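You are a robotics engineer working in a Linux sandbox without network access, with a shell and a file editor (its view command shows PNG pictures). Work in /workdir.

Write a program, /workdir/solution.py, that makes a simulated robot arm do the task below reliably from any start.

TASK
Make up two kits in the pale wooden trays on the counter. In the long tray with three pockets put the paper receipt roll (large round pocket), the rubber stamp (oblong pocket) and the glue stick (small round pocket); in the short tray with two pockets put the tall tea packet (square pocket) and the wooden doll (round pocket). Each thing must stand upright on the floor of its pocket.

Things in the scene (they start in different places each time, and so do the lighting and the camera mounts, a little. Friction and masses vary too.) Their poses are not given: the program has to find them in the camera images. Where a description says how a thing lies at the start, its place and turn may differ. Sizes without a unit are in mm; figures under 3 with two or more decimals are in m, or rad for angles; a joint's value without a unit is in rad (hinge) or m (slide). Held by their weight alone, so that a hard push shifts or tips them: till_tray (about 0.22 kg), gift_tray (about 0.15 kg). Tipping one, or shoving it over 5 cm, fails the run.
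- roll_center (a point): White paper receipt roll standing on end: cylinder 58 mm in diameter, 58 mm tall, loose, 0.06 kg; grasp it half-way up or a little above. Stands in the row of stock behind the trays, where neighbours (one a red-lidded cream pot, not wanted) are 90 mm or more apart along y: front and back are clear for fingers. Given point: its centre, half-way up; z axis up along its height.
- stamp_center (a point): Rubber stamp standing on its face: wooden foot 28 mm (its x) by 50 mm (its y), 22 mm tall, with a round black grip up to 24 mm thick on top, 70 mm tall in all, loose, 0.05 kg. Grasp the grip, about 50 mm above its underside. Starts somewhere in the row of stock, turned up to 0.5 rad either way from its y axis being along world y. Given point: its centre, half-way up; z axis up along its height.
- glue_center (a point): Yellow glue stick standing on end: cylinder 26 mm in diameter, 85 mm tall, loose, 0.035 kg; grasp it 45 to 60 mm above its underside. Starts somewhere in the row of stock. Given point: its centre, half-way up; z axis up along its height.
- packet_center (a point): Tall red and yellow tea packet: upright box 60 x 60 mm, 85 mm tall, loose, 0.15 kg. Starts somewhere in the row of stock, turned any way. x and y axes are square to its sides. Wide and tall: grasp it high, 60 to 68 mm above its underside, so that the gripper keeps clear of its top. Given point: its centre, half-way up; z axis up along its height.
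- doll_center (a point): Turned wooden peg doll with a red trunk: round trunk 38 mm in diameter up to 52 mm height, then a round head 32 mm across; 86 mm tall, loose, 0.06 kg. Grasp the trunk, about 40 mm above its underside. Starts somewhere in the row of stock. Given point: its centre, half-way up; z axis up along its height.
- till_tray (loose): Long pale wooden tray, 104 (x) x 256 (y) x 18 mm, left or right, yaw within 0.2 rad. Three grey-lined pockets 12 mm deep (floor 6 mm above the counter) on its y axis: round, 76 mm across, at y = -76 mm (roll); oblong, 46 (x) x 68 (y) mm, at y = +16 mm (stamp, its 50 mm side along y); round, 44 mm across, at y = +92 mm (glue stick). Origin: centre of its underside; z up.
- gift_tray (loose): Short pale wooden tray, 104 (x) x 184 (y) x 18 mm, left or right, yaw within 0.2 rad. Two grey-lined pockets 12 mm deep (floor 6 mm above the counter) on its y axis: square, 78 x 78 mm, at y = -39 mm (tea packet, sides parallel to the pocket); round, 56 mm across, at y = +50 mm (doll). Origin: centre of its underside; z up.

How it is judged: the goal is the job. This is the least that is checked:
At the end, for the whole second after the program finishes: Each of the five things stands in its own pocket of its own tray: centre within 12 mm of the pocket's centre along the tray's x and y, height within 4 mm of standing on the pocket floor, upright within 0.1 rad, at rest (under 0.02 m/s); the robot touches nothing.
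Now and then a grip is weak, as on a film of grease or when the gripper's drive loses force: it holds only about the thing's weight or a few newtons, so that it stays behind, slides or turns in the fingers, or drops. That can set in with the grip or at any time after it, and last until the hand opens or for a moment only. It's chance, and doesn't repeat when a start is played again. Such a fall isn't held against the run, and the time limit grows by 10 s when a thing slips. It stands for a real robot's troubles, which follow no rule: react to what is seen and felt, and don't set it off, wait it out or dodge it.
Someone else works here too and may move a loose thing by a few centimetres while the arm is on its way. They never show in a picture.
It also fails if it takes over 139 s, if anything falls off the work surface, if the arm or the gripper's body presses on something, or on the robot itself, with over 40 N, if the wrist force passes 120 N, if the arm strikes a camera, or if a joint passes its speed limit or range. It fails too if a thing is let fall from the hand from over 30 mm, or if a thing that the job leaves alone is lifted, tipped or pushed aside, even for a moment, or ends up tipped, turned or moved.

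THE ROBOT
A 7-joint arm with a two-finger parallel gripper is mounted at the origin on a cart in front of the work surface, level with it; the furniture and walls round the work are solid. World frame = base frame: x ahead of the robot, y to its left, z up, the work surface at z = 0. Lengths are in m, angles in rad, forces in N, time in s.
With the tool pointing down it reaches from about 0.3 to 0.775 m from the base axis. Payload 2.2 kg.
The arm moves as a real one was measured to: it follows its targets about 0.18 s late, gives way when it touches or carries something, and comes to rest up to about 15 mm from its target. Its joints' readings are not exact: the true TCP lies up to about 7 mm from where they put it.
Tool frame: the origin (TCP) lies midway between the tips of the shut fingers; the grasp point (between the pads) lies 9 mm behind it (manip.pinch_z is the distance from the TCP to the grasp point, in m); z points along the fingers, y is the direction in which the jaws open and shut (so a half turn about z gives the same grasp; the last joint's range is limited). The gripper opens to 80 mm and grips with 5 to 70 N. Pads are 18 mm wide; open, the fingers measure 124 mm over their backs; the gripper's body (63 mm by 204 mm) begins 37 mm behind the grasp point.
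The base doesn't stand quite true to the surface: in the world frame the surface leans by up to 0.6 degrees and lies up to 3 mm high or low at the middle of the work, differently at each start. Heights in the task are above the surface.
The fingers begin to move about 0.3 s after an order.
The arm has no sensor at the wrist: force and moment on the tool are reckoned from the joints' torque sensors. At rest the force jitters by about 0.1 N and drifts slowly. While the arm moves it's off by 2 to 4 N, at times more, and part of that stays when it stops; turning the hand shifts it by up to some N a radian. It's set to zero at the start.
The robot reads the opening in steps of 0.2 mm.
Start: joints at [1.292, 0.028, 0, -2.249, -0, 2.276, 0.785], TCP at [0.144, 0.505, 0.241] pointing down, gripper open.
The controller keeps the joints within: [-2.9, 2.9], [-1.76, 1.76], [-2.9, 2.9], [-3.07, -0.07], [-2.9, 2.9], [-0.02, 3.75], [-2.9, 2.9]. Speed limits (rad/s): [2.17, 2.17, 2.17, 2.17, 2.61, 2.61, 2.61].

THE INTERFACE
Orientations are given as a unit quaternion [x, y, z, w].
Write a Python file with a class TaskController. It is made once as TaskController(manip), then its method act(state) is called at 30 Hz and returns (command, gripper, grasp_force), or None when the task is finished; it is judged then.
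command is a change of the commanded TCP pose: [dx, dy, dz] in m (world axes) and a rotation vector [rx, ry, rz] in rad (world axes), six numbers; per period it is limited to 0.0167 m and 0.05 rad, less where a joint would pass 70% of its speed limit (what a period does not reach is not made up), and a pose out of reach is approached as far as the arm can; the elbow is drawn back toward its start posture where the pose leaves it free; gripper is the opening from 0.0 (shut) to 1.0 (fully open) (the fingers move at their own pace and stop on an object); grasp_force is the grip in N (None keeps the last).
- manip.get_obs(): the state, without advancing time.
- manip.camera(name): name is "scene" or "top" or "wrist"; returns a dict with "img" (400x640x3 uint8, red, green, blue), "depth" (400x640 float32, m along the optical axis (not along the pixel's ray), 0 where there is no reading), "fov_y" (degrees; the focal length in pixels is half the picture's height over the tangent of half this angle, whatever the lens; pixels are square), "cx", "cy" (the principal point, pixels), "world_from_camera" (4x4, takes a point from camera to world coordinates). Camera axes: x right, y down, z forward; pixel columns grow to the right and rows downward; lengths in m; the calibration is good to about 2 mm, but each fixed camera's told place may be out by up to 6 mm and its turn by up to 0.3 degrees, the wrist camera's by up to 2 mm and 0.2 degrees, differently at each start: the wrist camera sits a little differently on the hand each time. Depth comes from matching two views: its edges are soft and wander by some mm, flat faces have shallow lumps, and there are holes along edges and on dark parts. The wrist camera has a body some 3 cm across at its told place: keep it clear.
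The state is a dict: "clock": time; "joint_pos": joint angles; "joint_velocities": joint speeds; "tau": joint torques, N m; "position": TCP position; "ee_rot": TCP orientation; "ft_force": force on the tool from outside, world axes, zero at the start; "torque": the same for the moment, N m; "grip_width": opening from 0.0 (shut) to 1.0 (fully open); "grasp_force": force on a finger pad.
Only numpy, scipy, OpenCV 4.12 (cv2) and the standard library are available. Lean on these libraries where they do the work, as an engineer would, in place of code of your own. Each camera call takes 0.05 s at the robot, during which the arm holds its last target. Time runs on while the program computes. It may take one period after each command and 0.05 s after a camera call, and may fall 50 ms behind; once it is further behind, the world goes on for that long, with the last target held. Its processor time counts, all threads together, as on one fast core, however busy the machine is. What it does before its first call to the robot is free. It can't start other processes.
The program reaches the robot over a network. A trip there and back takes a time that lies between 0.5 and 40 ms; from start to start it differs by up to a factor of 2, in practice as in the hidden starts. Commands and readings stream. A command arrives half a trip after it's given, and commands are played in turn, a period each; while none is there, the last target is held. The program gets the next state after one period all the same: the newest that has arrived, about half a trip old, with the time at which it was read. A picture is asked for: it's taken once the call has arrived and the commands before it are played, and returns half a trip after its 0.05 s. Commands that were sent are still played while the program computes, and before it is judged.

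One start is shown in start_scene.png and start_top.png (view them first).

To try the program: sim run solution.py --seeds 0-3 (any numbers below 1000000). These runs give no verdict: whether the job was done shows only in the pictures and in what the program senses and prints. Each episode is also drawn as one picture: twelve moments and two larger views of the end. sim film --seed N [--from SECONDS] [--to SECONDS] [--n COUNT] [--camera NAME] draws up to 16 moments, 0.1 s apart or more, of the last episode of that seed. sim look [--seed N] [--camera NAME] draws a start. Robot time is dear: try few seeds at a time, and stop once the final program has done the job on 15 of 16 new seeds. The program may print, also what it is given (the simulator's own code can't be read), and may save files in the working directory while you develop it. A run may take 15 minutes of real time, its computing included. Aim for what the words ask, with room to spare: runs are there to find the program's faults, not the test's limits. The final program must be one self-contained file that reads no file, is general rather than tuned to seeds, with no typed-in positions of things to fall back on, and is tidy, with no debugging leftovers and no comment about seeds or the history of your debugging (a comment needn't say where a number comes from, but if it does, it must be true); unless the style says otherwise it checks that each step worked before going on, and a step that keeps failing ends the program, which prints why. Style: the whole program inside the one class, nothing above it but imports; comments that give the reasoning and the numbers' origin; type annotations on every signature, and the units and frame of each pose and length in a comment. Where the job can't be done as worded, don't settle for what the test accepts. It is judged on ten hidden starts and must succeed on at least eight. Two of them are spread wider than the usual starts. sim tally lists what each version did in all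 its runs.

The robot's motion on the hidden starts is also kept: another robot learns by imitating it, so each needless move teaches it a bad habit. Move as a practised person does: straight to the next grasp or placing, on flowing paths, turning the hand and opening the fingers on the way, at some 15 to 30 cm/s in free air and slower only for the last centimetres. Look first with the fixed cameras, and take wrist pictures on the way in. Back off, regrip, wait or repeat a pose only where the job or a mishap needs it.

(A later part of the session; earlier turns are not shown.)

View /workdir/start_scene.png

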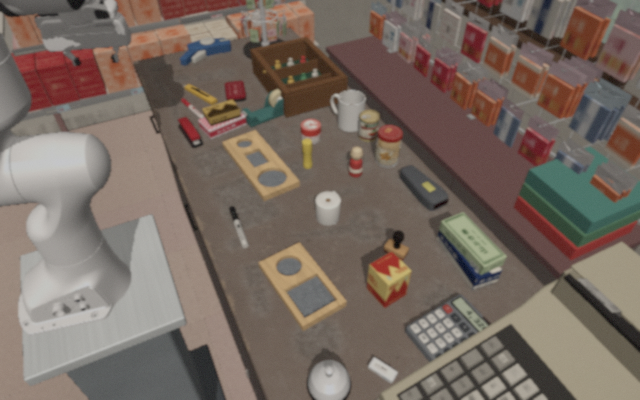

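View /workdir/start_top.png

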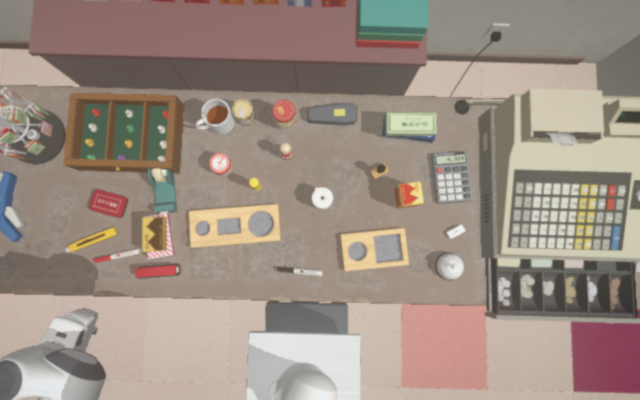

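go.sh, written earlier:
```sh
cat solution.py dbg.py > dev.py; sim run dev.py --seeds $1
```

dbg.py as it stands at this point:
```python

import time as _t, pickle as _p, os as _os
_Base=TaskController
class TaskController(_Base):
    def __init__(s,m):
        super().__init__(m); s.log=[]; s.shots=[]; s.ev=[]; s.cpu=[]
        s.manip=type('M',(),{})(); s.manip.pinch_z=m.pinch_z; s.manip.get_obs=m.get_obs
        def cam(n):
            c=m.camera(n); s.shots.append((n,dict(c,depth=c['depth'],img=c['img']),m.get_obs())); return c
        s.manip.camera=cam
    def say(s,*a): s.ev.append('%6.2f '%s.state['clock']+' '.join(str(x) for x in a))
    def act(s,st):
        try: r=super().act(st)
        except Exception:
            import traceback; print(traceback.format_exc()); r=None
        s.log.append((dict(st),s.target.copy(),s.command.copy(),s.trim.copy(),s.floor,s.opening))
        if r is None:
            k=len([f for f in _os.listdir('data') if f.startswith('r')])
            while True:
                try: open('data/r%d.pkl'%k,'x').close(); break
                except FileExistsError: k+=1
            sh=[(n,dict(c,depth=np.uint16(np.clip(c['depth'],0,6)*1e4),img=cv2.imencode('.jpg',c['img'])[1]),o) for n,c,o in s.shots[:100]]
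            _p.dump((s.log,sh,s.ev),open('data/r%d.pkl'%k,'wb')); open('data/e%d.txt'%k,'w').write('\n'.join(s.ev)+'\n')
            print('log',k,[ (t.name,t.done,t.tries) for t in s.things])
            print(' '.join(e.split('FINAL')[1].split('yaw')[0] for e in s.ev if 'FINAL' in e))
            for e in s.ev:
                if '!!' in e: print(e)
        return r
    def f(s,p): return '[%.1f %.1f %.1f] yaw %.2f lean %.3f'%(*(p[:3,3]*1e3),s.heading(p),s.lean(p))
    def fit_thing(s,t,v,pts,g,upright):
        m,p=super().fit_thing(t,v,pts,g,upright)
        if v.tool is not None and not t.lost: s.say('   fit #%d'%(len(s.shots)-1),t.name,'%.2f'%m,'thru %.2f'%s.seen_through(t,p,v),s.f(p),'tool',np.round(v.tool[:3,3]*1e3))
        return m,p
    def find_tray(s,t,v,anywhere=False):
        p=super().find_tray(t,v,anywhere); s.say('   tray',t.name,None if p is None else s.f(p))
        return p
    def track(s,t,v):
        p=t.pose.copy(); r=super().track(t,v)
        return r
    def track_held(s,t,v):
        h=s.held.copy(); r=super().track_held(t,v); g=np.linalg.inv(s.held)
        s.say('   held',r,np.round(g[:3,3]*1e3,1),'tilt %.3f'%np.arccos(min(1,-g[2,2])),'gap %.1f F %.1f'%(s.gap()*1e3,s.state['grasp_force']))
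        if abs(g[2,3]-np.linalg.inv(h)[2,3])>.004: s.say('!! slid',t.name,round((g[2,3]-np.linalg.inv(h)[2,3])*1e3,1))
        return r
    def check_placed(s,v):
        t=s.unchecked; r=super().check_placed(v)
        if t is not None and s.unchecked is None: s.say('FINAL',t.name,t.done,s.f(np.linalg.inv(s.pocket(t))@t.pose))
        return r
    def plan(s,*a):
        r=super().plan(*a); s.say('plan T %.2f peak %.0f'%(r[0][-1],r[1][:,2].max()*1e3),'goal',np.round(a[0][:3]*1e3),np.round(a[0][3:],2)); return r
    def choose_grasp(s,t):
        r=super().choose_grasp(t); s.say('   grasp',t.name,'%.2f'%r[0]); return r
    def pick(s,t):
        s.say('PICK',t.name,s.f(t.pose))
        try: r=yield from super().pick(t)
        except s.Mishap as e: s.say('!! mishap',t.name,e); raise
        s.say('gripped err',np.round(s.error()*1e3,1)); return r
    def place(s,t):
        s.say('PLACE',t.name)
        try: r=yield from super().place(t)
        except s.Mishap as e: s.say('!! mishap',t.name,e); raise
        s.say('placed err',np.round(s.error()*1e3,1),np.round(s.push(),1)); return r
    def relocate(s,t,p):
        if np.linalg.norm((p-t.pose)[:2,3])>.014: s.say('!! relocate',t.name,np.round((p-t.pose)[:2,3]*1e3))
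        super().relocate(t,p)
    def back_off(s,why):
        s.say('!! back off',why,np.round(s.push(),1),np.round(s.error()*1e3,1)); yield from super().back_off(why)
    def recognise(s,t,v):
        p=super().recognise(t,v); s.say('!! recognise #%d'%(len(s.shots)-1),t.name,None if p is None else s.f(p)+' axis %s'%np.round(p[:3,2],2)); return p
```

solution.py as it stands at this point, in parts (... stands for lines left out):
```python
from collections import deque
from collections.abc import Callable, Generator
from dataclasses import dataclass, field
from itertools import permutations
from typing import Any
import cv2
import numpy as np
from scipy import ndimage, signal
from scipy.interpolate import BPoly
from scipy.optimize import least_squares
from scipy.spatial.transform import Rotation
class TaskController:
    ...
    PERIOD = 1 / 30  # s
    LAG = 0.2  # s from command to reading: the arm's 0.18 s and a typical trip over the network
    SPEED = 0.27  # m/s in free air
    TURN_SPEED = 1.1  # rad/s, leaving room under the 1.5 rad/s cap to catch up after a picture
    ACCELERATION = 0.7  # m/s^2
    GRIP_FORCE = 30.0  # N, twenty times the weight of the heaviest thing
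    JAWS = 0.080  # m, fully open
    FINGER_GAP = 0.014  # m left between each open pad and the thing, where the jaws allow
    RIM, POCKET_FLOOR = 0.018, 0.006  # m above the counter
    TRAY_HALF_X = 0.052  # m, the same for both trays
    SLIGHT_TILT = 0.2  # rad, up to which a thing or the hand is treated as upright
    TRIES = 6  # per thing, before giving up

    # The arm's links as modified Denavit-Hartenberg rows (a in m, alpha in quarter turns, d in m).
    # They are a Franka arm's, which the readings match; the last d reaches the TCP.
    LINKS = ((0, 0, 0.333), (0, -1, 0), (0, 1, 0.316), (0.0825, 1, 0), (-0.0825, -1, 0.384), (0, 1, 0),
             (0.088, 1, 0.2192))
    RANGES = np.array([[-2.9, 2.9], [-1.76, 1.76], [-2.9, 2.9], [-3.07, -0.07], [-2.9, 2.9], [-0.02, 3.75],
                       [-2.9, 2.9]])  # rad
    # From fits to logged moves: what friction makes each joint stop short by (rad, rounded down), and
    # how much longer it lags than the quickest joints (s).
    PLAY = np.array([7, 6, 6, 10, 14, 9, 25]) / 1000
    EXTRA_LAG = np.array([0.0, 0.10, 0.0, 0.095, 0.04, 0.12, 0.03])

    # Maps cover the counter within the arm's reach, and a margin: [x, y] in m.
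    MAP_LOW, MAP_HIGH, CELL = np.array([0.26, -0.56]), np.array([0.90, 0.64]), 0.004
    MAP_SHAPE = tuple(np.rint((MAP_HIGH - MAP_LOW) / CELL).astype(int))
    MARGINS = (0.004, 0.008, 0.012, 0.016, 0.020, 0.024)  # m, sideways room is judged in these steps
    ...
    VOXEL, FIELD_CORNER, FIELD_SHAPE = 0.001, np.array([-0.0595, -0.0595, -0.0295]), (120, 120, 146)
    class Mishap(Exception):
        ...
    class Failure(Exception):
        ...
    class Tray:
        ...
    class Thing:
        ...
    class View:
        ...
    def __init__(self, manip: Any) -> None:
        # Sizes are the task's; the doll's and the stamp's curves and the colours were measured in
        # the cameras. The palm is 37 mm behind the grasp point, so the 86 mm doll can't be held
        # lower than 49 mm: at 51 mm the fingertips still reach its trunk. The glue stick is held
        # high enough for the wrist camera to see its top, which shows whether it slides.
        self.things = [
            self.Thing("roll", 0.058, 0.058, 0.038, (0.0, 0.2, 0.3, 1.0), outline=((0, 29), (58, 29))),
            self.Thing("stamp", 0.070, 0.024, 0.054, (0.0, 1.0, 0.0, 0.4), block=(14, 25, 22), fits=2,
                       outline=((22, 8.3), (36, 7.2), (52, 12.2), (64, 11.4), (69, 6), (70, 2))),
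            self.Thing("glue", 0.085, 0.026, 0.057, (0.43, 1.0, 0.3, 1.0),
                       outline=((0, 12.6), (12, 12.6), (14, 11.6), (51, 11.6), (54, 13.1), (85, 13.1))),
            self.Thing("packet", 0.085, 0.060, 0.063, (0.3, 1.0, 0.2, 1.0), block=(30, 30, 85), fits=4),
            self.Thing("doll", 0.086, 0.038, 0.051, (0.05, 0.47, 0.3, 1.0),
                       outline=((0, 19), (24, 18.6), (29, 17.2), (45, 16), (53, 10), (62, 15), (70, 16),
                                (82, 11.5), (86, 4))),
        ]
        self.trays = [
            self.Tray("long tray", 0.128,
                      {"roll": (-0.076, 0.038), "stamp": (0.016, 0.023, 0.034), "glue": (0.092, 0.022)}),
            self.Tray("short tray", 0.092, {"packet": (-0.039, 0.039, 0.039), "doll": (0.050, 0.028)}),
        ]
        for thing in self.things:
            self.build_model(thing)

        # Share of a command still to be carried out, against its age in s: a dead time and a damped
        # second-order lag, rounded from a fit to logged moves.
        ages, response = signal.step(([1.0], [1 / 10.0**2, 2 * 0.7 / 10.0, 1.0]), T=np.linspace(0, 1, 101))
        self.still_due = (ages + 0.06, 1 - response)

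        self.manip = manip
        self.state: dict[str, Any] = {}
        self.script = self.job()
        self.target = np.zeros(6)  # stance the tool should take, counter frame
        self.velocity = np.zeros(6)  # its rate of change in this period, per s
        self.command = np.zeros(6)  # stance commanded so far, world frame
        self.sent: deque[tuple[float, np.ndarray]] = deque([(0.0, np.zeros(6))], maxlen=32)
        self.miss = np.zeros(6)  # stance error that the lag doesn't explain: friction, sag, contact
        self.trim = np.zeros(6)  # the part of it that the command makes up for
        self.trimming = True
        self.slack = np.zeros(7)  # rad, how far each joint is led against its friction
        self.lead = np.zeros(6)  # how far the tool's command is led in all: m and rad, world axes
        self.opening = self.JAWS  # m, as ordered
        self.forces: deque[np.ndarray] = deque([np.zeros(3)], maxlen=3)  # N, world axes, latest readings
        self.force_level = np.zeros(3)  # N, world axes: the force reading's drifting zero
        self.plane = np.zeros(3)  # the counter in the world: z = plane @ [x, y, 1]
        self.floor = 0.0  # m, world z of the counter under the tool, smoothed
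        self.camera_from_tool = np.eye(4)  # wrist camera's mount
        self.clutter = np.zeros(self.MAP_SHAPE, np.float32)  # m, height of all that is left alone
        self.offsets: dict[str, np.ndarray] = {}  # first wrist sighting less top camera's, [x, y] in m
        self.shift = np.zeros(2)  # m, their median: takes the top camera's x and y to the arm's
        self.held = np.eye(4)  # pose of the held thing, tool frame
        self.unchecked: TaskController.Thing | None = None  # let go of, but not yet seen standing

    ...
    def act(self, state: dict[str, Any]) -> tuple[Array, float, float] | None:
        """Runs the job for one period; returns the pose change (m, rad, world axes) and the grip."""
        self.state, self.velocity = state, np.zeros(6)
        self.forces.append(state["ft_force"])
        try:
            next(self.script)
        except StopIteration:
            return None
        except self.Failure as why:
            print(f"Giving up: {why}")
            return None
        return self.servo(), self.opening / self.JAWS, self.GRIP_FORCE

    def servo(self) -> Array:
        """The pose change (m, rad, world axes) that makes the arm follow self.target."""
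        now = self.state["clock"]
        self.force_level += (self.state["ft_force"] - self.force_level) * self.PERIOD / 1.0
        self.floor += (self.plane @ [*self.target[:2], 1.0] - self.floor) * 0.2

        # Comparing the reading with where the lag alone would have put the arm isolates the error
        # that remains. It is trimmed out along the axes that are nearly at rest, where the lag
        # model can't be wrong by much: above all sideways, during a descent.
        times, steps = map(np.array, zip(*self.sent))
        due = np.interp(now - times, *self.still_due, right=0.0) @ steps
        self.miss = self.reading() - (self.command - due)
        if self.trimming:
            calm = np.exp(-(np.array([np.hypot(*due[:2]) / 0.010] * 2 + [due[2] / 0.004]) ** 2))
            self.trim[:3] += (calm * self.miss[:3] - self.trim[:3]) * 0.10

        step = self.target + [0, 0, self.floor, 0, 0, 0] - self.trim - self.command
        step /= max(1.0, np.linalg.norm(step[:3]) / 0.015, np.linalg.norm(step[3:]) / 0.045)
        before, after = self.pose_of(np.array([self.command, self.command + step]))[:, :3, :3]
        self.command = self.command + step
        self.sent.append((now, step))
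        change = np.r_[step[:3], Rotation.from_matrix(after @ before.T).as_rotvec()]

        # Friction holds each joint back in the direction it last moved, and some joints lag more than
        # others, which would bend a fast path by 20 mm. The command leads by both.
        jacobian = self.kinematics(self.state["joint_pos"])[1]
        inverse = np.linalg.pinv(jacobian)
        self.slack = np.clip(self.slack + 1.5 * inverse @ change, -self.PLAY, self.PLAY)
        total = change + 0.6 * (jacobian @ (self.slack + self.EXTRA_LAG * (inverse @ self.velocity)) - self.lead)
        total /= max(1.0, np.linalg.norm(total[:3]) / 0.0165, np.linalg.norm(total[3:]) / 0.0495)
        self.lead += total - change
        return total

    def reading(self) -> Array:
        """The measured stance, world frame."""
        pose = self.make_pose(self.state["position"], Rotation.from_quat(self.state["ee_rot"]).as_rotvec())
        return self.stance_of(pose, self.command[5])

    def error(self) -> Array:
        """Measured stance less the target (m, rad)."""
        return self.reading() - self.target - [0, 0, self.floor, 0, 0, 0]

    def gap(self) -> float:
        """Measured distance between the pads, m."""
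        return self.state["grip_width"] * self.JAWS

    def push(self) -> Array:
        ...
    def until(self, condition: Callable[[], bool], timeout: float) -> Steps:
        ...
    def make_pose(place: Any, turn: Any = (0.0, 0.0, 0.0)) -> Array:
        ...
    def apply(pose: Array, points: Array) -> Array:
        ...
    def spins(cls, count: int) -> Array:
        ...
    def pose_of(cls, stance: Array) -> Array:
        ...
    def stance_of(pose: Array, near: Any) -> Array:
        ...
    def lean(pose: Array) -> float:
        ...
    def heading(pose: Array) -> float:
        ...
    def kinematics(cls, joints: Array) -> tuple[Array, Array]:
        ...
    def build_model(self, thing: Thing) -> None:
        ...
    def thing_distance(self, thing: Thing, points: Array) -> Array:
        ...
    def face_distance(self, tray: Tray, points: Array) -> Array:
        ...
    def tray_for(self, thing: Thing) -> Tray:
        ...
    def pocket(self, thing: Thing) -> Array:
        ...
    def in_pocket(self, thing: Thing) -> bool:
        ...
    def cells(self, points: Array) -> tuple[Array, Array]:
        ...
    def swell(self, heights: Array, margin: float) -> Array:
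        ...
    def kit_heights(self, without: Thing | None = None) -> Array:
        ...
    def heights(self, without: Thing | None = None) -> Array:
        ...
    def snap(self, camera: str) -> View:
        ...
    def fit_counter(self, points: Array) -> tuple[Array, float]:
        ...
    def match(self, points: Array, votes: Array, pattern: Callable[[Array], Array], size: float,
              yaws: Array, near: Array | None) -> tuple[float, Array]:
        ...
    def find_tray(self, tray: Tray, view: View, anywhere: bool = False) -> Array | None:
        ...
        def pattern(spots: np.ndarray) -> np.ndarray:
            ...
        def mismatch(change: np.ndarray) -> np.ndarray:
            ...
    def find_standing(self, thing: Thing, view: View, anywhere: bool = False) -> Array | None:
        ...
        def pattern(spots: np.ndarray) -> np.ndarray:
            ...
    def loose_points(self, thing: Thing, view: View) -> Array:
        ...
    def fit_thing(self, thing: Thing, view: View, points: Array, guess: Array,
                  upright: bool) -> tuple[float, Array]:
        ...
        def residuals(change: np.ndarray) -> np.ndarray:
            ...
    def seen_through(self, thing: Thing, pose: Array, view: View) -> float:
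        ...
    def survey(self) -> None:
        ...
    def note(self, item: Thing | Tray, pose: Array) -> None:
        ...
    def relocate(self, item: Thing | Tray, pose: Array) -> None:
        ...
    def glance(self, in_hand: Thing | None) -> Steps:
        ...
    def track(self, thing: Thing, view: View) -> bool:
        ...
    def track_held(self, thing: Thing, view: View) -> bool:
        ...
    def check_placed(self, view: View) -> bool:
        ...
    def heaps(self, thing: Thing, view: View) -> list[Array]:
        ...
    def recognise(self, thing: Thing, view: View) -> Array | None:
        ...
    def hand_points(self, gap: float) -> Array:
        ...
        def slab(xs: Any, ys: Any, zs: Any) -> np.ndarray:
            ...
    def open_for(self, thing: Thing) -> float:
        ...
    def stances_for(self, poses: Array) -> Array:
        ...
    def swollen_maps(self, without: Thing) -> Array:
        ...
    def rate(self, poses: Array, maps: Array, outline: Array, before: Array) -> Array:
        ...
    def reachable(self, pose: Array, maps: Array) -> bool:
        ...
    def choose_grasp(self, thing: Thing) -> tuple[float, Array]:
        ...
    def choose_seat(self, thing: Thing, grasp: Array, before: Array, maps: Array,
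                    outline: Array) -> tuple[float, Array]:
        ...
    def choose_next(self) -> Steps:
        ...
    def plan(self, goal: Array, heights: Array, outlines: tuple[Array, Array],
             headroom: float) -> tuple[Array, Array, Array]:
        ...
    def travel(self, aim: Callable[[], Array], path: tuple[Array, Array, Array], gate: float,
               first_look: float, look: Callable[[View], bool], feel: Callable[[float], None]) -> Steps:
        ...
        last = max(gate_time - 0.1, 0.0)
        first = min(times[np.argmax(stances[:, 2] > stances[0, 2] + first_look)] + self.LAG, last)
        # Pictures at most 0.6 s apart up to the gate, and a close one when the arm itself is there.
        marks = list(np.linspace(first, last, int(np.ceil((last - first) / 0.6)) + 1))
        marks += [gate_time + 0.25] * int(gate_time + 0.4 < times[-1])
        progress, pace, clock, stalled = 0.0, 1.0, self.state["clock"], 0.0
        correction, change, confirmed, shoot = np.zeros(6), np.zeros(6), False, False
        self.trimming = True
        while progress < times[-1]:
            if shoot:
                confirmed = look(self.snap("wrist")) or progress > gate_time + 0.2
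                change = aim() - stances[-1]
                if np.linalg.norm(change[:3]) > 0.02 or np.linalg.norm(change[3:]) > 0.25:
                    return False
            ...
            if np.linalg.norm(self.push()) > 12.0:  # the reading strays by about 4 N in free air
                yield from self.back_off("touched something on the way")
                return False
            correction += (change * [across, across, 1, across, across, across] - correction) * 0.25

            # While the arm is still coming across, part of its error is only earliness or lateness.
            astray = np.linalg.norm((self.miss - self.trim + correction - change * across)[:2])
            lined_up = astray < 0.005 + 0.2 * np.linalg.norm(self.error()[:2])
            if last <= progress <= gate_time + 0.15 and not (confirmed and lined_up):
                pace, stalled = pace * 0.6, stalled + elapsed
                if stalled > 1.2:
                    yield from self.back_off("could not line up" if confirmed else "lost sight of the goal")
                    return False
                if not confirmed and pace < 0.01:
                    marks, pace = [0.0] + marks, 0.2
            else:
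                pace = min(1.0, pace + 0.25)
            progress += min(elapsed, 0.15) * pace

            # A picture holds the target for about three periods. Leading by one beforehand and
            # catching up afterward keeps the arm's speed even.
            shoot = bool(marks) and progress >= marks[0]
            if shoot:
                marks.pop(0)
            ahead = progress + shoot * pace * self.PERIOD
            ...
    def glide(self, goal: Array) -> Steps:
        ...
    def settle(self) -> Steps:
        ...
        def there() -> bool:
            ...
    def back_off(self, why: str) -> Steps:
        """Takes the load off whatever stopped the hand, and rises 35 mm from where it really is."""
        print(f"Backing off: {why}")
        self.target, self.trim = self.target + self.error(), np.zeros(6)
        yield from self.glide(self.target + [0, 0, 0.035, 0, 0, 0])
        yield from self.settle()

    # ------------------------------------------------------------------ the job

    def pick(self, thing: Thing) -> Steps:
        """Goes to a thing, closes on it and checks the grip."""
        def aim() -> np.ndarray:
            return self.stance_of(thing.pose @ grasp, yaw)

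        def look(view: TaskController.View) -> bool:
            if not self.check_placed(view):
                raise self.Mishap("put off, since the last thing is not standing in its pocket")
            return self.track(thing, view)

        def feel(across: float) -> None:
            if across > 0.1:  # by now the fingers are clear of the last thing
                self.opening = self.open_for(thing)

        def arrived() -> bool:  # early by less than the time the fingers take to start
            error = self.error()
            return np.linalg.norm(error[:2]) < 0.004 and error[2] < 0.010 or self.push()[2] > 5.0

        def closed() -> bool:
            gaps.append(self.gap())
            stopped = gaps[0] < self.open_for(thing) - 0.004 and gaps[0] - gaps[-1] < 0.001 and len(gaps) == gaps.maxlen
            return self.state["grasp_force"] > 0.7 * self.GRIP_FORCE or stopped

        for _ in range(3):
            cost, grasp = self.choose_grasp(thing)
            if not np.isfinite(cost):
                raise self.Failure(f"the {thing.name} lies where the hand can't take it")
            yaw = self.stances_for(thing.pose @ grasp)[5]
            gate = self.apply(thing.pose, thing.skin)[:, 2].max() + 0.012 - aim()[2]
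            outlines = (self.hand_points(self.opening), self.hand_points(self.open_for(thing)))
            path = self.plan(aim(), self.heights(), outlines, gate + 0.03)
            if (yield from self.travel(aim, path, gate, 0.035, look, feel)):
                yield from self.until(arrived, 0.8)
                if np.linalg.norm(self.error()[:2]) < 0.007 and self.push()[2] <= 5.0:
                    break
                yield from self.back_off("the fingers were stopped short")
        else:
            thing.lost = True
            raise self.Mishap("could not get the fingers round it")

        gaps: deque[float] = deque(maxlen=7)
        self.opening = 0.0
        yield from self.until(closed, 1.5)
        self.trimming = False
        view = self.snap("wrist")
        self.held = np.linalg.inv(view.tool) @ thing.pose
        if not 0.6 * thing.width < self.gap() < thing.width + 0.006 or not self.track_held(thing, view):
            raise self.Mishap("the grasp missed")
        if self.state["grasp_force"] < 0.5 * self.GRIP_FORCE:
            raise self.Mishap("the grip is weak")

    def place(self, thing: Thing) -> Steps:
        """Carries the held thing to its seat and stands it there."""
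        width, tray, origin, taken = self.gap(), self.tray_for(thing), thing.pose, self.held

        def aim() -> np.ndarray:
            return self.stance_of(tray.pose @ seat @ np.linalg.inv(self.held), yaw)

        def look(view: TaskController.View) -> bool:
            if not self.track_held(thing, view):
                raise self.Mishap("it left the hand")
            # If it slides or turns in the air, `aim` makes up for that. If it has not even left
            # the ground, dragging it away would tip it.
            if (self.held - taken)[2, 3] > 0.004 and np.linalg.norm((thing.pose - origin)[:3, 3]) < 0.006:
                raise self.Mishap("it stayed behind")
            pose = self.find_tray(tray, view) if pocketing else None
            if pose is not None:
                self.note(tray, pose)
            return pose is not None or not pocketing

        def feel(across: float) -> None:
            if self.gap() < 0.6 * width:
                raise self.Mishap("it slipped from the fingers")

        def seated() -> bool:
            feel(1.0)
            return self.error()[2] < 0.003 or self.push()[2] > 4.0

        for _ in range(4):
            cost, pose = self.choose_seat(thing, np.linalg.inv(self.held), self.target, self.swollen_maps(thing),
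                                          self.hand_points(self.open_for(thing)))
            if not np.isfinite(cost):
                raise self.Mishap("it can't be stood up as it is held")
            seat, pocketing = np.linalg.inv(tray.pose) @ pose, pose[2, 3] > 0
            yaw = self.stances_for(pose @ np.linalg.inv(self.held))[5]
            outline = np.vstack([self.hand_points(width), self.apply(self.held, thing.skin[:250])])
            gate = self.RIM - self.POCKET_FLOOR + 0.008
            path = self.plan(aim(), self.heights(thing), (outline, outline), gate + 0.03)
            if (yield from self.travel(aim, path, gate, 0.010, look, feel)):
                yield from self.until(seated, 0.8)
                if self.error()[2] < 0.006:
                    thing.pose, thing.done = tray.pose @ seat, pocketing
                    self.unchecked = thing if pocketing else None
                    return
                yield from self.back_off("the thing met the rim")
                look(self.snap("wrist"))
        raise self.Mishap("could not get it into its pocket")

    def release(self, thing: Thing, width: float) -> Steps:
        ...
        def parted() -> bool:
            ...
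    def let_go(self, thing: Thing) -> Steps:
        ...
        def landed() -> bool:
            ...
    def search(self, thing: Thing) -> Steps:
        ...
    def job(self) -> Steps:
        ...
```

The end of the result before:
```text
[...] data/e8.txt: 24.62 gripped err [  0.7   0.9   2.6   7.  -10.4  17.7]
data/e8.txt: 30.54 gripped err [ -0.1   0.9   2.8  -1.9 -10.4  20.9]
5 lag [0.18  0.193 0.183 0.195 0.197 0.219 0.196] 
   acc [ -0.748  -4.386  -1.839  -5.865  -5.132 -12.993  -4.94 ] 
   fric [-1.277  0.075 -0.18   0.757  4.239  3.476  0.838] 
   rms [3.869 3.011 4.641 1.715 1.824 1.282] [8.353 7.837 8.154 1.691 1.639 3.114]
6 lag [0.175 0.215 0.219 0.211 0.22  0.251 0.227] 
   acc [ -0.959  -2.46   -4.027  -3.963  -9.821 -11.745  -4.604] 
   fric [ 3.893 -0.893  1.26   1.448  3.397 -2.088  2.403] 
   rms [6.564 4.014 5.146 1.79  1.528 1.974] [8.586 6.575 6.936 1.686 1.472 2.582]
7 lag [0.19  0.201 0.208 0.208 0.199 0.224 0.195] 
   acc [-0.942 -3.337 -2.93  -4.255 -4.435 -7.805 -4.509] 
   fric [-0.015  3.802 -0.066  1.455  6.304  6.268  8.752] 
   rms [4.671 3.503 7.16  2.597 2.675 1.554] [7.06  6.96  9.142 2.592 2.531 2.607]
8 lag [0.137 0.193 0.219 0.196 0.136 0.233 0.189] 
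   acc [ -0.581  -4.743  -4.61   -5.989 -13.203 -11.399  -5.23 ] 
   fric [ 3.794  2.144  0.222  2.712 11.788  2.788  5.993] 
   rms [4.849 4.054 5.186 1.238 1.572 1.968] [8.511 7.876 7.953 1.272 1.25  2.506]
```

```bash
cd /workdir; python3 - <<'E'
s=open('solution.py').read()
def rep(a,b):
    global s
    assert s.count(a)==1,(s.count(a),a)
    s=s.replace(a,b)
def span(a,b,new):
    global s
    i=s.index(a); j=s.index(b,i) if b else len(s)
    s=s[:i]+new+s[j:]
span("        # Comparing the reading with where","    def reading(self)",'''        # Comparing the reading with where the lag alone would have put the arm isolates the error
        # that remains. It is trimmed out along the axes that are nearly at rest, where the lag
        # model can't be wrong by much: above all sideways, during a descent. Most of it changes
        # from move to move, so between rests the trim falls back on its long-term mean.
        times, steps = map(np.array, zip(*self.sent))
        due = np.interp(now - times, *self.still_due, right=0.0) @ steps
        self.miss = self.reading() - (self.command - due)
        if self.trimming:
            sideways = np.hypot(*due[:2]) / 0.010
            calm = np.exp(-np.array([sideways, sideways, due[2] / 0.004] + [np.hypot(sideways, due[5] / 0.03)] * 3) ** 2)
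            self.bias += calm * (self.miss - self.bias) * 0.008
            self.trim += (calm * [1, 1, 1, 0, 0, 0] * (self.miss - self.bias) + self.bias - self.trim) * 0.10

        step = self.target + [0, 0, self.floor, 0, 0, 0] - self.trim - self.command
        before, after = self.pose_of(np.array([self.command, self.command + step]))[:, :3, :3]
        change = np.r_[step[:3], Rotation.from_matrix(after @ before.T).as_rotvec()]

        # Friction holds each joint back in the direction it last moved, and some joints lag more than
        # others, which would bend a fast path by 20 mm. The command leads by both.
        jacobian = self.kinematics(self.state["joint_pos"] + self.LAG * self.state["joint_velocities"])[1]
        inverse = np.linalg.pinv(jacobian)
        self.slack = np.clip(self.slack + 1.5 * inverse @ change, -self.PLAY, self.PLAY)
        extra = 0.6 * (jacobian @ (self.slack + self.EXTRA_LAG * (inverse @ self.velocity)) - self.lead)

        # What the robot's controller cuts off a step is lost, so keep inside its limits: 16.7 mm,
        # 0.05 rad and 70% of each joint's speed, of which the elbow's drift takes some.
        total = change + extra
        share = 1 / max(1.0, np.linalg.norm(total[:3]) / 0.0165, np.linalg.norm(total[3:]) / 0.0495,
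                        *(abs(inverse @ total) / (0.58 * self.TOP_SPEEDS * self.PERIOD)))
        self.command = self.command + share * step
        self.lead += share * extra
        self.sent.append((now, share * step))
        self.backlog = (1 - share) * float(np.linalg.norm(step[:3]))
        return share * total

''')
rep('''                       [-2.9, 2.9]])  # rad
''','''                       [-2.9, 2.9]])  # rad
    TOP_SPEEDS = np.array([2.17] * 4 + [2.61] * 3)  # rad/s
''')
rep('''        self.trimming = True
        self.slack''','''        self.bias = np.zeros(6)  # its long-term mean
        self.backlog = 0.0  # m by which speed limits kept the last command short of the target
        self.trimming = True
        self.slack''')
rep("self.target, self.trim = self.target + self.error(), np.zeros(6)","self.target, self.trim = self.target + self.error() * [1, 1, 1, 0, 0, 0], self.bias.copy()")
rep('''            progress += min(elapsed, 0.15) * pace
''','''            progress += min(elapsed, 0.1) * pace * np.interp(self.backlog, [0.004, 0.02], [1.0, 0.3])
''')
rep("lined_up = astray < 0.005 + 0.2 * np.linalg.norm(self.error()[:2])","lined_up = astray < 0.004 + 0.12 * np.linalg.norm(self.error()[:2])")
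rep('''        self.opening = self.JAWS  # m, as ordered
''','''        self.opening = self.JAWS  # m, as ordered
        self.squeeze = self.GRIP_FORCE  # N, as ordered
''')
rep("self.opening / self.JAWS, self.GRIP_FORCE","self.opening / self.JAWS, self.squeeze")
rep('''        self.opening = 0.0
''','''        self.opening, self.squeeze = 0.0, self.GRIP_FORCE
''')
rep('''            # If it slides or turns in the air, `aim` makes up for that. If it has not even left
            # the ground, dragging it away would tip it.
            if (self.held - taken)[2, 3] > 0.004 and np.linalg.norm((thing.pose - origin)[:3, 3]) < 0.006:
                raise self.Mishap("it stayed behind")
''','''            if np.linalg.norm((self.held - taken)[:3, 3]) > 0.005:
                give_way("it slides in the fingers", np.linalg.norm((thing.pose - origin)[:2, 3]))
''')
rep('''        def look(view: TaskController.View) -> bool:
            if not self.track_held(thing, view):''','''        def give_way(why: str, travelled: float) -> None:
            # While still over the place it came from (`travelled` m), put it back and grip anew.
            # Later the pocket is as near as any safe place: squeeze harder, and let `aim` make up
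            # for how it has slid or turned.
            if travelled < 0.008:
                raise self.Mishap(why)
            self.squeeze = 2 * self.GRIP_FORCE

        def look(view: TaskController.View) -> bool:
            if not self.track_held(thing, view):''')
rep('''                raise self.Mishap("it slipped from the fingers")
''','''                raise self.Mishap("it slipped from the fingers")
            if self.state["grasp_force"] < 0.3 * self.GRIP_FORCE:
                give_way("the grip has gone weak", np.linalg.norm((self.target - start)[:2]))
''')
rep("width, tray, origin, taken = self.gap(), self.tray_for(thing), thing.pose, self.held","tray, width, start, origin, taken = self.tray_for(thing), self.gap(), self.target, thing.pose, self.held")
open('solution.py','w').write(s)
d=open('dbg.py').read()
d=d.replace("        s.log.append((dict(st)","""        if s.G is not None and s.reading()[2]-s.floor<s.G[0]()[2]+s.G[1]-.008:
            e=(s.reading()-s.G[0]())[:2]*1e3; s.gates.append(round(float(np.hypot(*e)),1)); s.say('gate err',np.round(e,1),'bias',np.round(s.bias*1e3,1)); s.G=None
        s.log.append((dict(st)""").replace("s.cpu=[]","s.G=None; s.gates=[]; s.stall=[]").replace("            for e in s.ev:\n                if '!!'","            print('gates',s.gates,'extra',s.stall)\n            for e in s.ev:\n                if '!!'")
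d+='''    def travel(s,aim,path,gate,*a):
        t0=s.state['clock']; n=len(s.shots); g=super().travel(aim,path,gate,*a); armed=False
        try:
            while True:
                next(g)
                if not armed and s.reading()[2]-s.floor>aim()[2]+gate and np.linalg.norm((s.reading()-aim())[:2])<.08: s.G=(aim,gate); armed=True
                yield
        except StopIteration as e:
            s.stall.append(round(s.state['clock']-t0-path[0][-1],1)); return e.value
'''
open('dbg.py','w').write(d)
E
sh go.sh 5-8
```

```text
seed 5: ran (33.9 s, 0.47 s of it while the program computed)
  peaks (forces smoothed over 0.04 s; joint_speed as a share of its limit): {'wrist_N': 5.9, 'joint_speed': 0.5}
  printed:
    log 9 [('roll', True, 1), ('stamp', True, 1), ('glue', True, 1), ('packet', True, 1), ('doll', True, 1)]
     packet True [0.8 0.5 0.2]   doll True [1.5 0.4 0.3]   roll True [-0.2 -3.7 -0.1]   glue True [1.5 -3.5 0.1]   stamp True [0.2 -0.0 0.1] 
    gates [5.8, 3.7, 8.6, 2.1, 3.3, 3.5, 12.0, 5.4, 3.3, 3.1] extra [np.float64(0.4), np.float64(0.3), np.float64(0.1), np.float64(0.1), np.float64(0.1), np.float64(0.2), np.float64(0.6), np.float64(0.4), np.float64(0.5), np.float64(0.2)]
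seed 6: ran (40.93 s, 0.45 s of it while the program computed)
  peaks (forces smoothed over 0.04 s; joint_speed as a share of its limit): {'wrist_N': 14.82, 'joint_speed': 0.48}
  printed:
    Backing off: the fingers were stopped short
    The doll: the grip has gone weak
    log 11 [('roll', True, 1), ('stamp', True, 1), ('glue', True, 1), ('packet', True, 1), ('doll', True, 2)]
     stamp True [1.2 0.0 -0.1]   roll True [2.1 1.4 -0.2]   packet True [1.3 -2.0 -0.0]   glue True [0.9 -0.1 -0.1]   doll True [4.3 -1.7 0.1] 
    gates [3.8, 2.9, 5.4, 5.2, 12.1, 2.5, 8.5, 10.1, 4.3, 10.7, 4.4] extra [np.float64(0.4), np.float64(0.3), np.float64(0.2), np.float64(0.4), np.float64(0.4), np.float64(0.2), np.float64(0.5), np.float64(0.3), np.float64(0.3), np.float64(0.2), np.float64(0.1), np.float64(0.2)]
     15.13 !! back off the fingers were stopped short [3.1 1.6 7.5] [  1.8   1.1  24.6 -67.  -93.4  25.3]
     32.86 !! mishap doll the grip has gone weak
seed 7: ran (34.24 s, 0.38 s of it while the program computed)
  peaks (forces smoothed over 0.04 s; joint_speed as a share of its limit): {'wrist_N': 7.55, 'joint_speed': 0.51}
  printed:
    log 10 [('roll', True, 1), ('stamp', True, 1), ('glue', True, 1), ('packet', True, 1), ('doll', True, 1)]
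     roll True [0.9 -1.0 -0.3]   glue True [-1.1 0.2 -0.3]   stamp True [-1.4 -4.0 -0.1]   packet True [4.2 -1.8 -0.2]   doll True [2.8 1.8 -0.0] 
    gates [5.8, 2.1, 6.0, 4.1, 8.7, 3.3, 1.7, 3.0, 6.8, 5.0] extra [np.float64(0.5), np.float64(0.3), np.float64(0.2), np.float64(0.2), np.float64(0.2), np.float64(0.2), np.float64(0.4), np.float64(0.2), np.float64(0.2), np.float64(0.2)]
seed 8: ran (32.25 s, 0.38 s of it while the program computed)
  peaks (forces smoothed over 0.04 s; joint_speed as a share of its limit): {'wrist_N': 10.07, 'joint_speed': 0.52}; upsets: ['roll was moved 16 mm at 10.4 s']
  printed:
    log 12 [('roll', True, 1), ('stamp', True, 1), ('glue', True, 1), ('packet', True, 1), ('doll', True, 1)]
     glue True [-0.4 -0.2 -0.1]   stamp True [0.5 1.1 -0.1]   roll True [1.2 -2.7 -0.2]   doll True [2.3 -1.8 0.1]   packet True [1.7 -3.7 -0.0] 
    gates [1.5, 2.9, 7.8, 5.6, 8.5, 3.2, 2.5, 4.9, 5.3, 6.1] extra [np.float64(0.4), np.float64(0.2), np.float64(0.2), np.float64(0.3), np.float64(0.2), np.float64(0.2), np.float64(0.5), np.float64(0.3), np.float64(0.1), np.float64(0.2)]
     12.59 !! relocate roll [ 8. 12.]
seed 5 drawn, picture: /workdir/pics/film_24_5.png
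seed 6 drawn, picture: /workdir/pics/film_24_6.png
seed 7 drawn, picture: /workdir/pics/film_24_7.png
seed 8 drawn, picture: /workdir/pics/film_24_8.png
4 run
```

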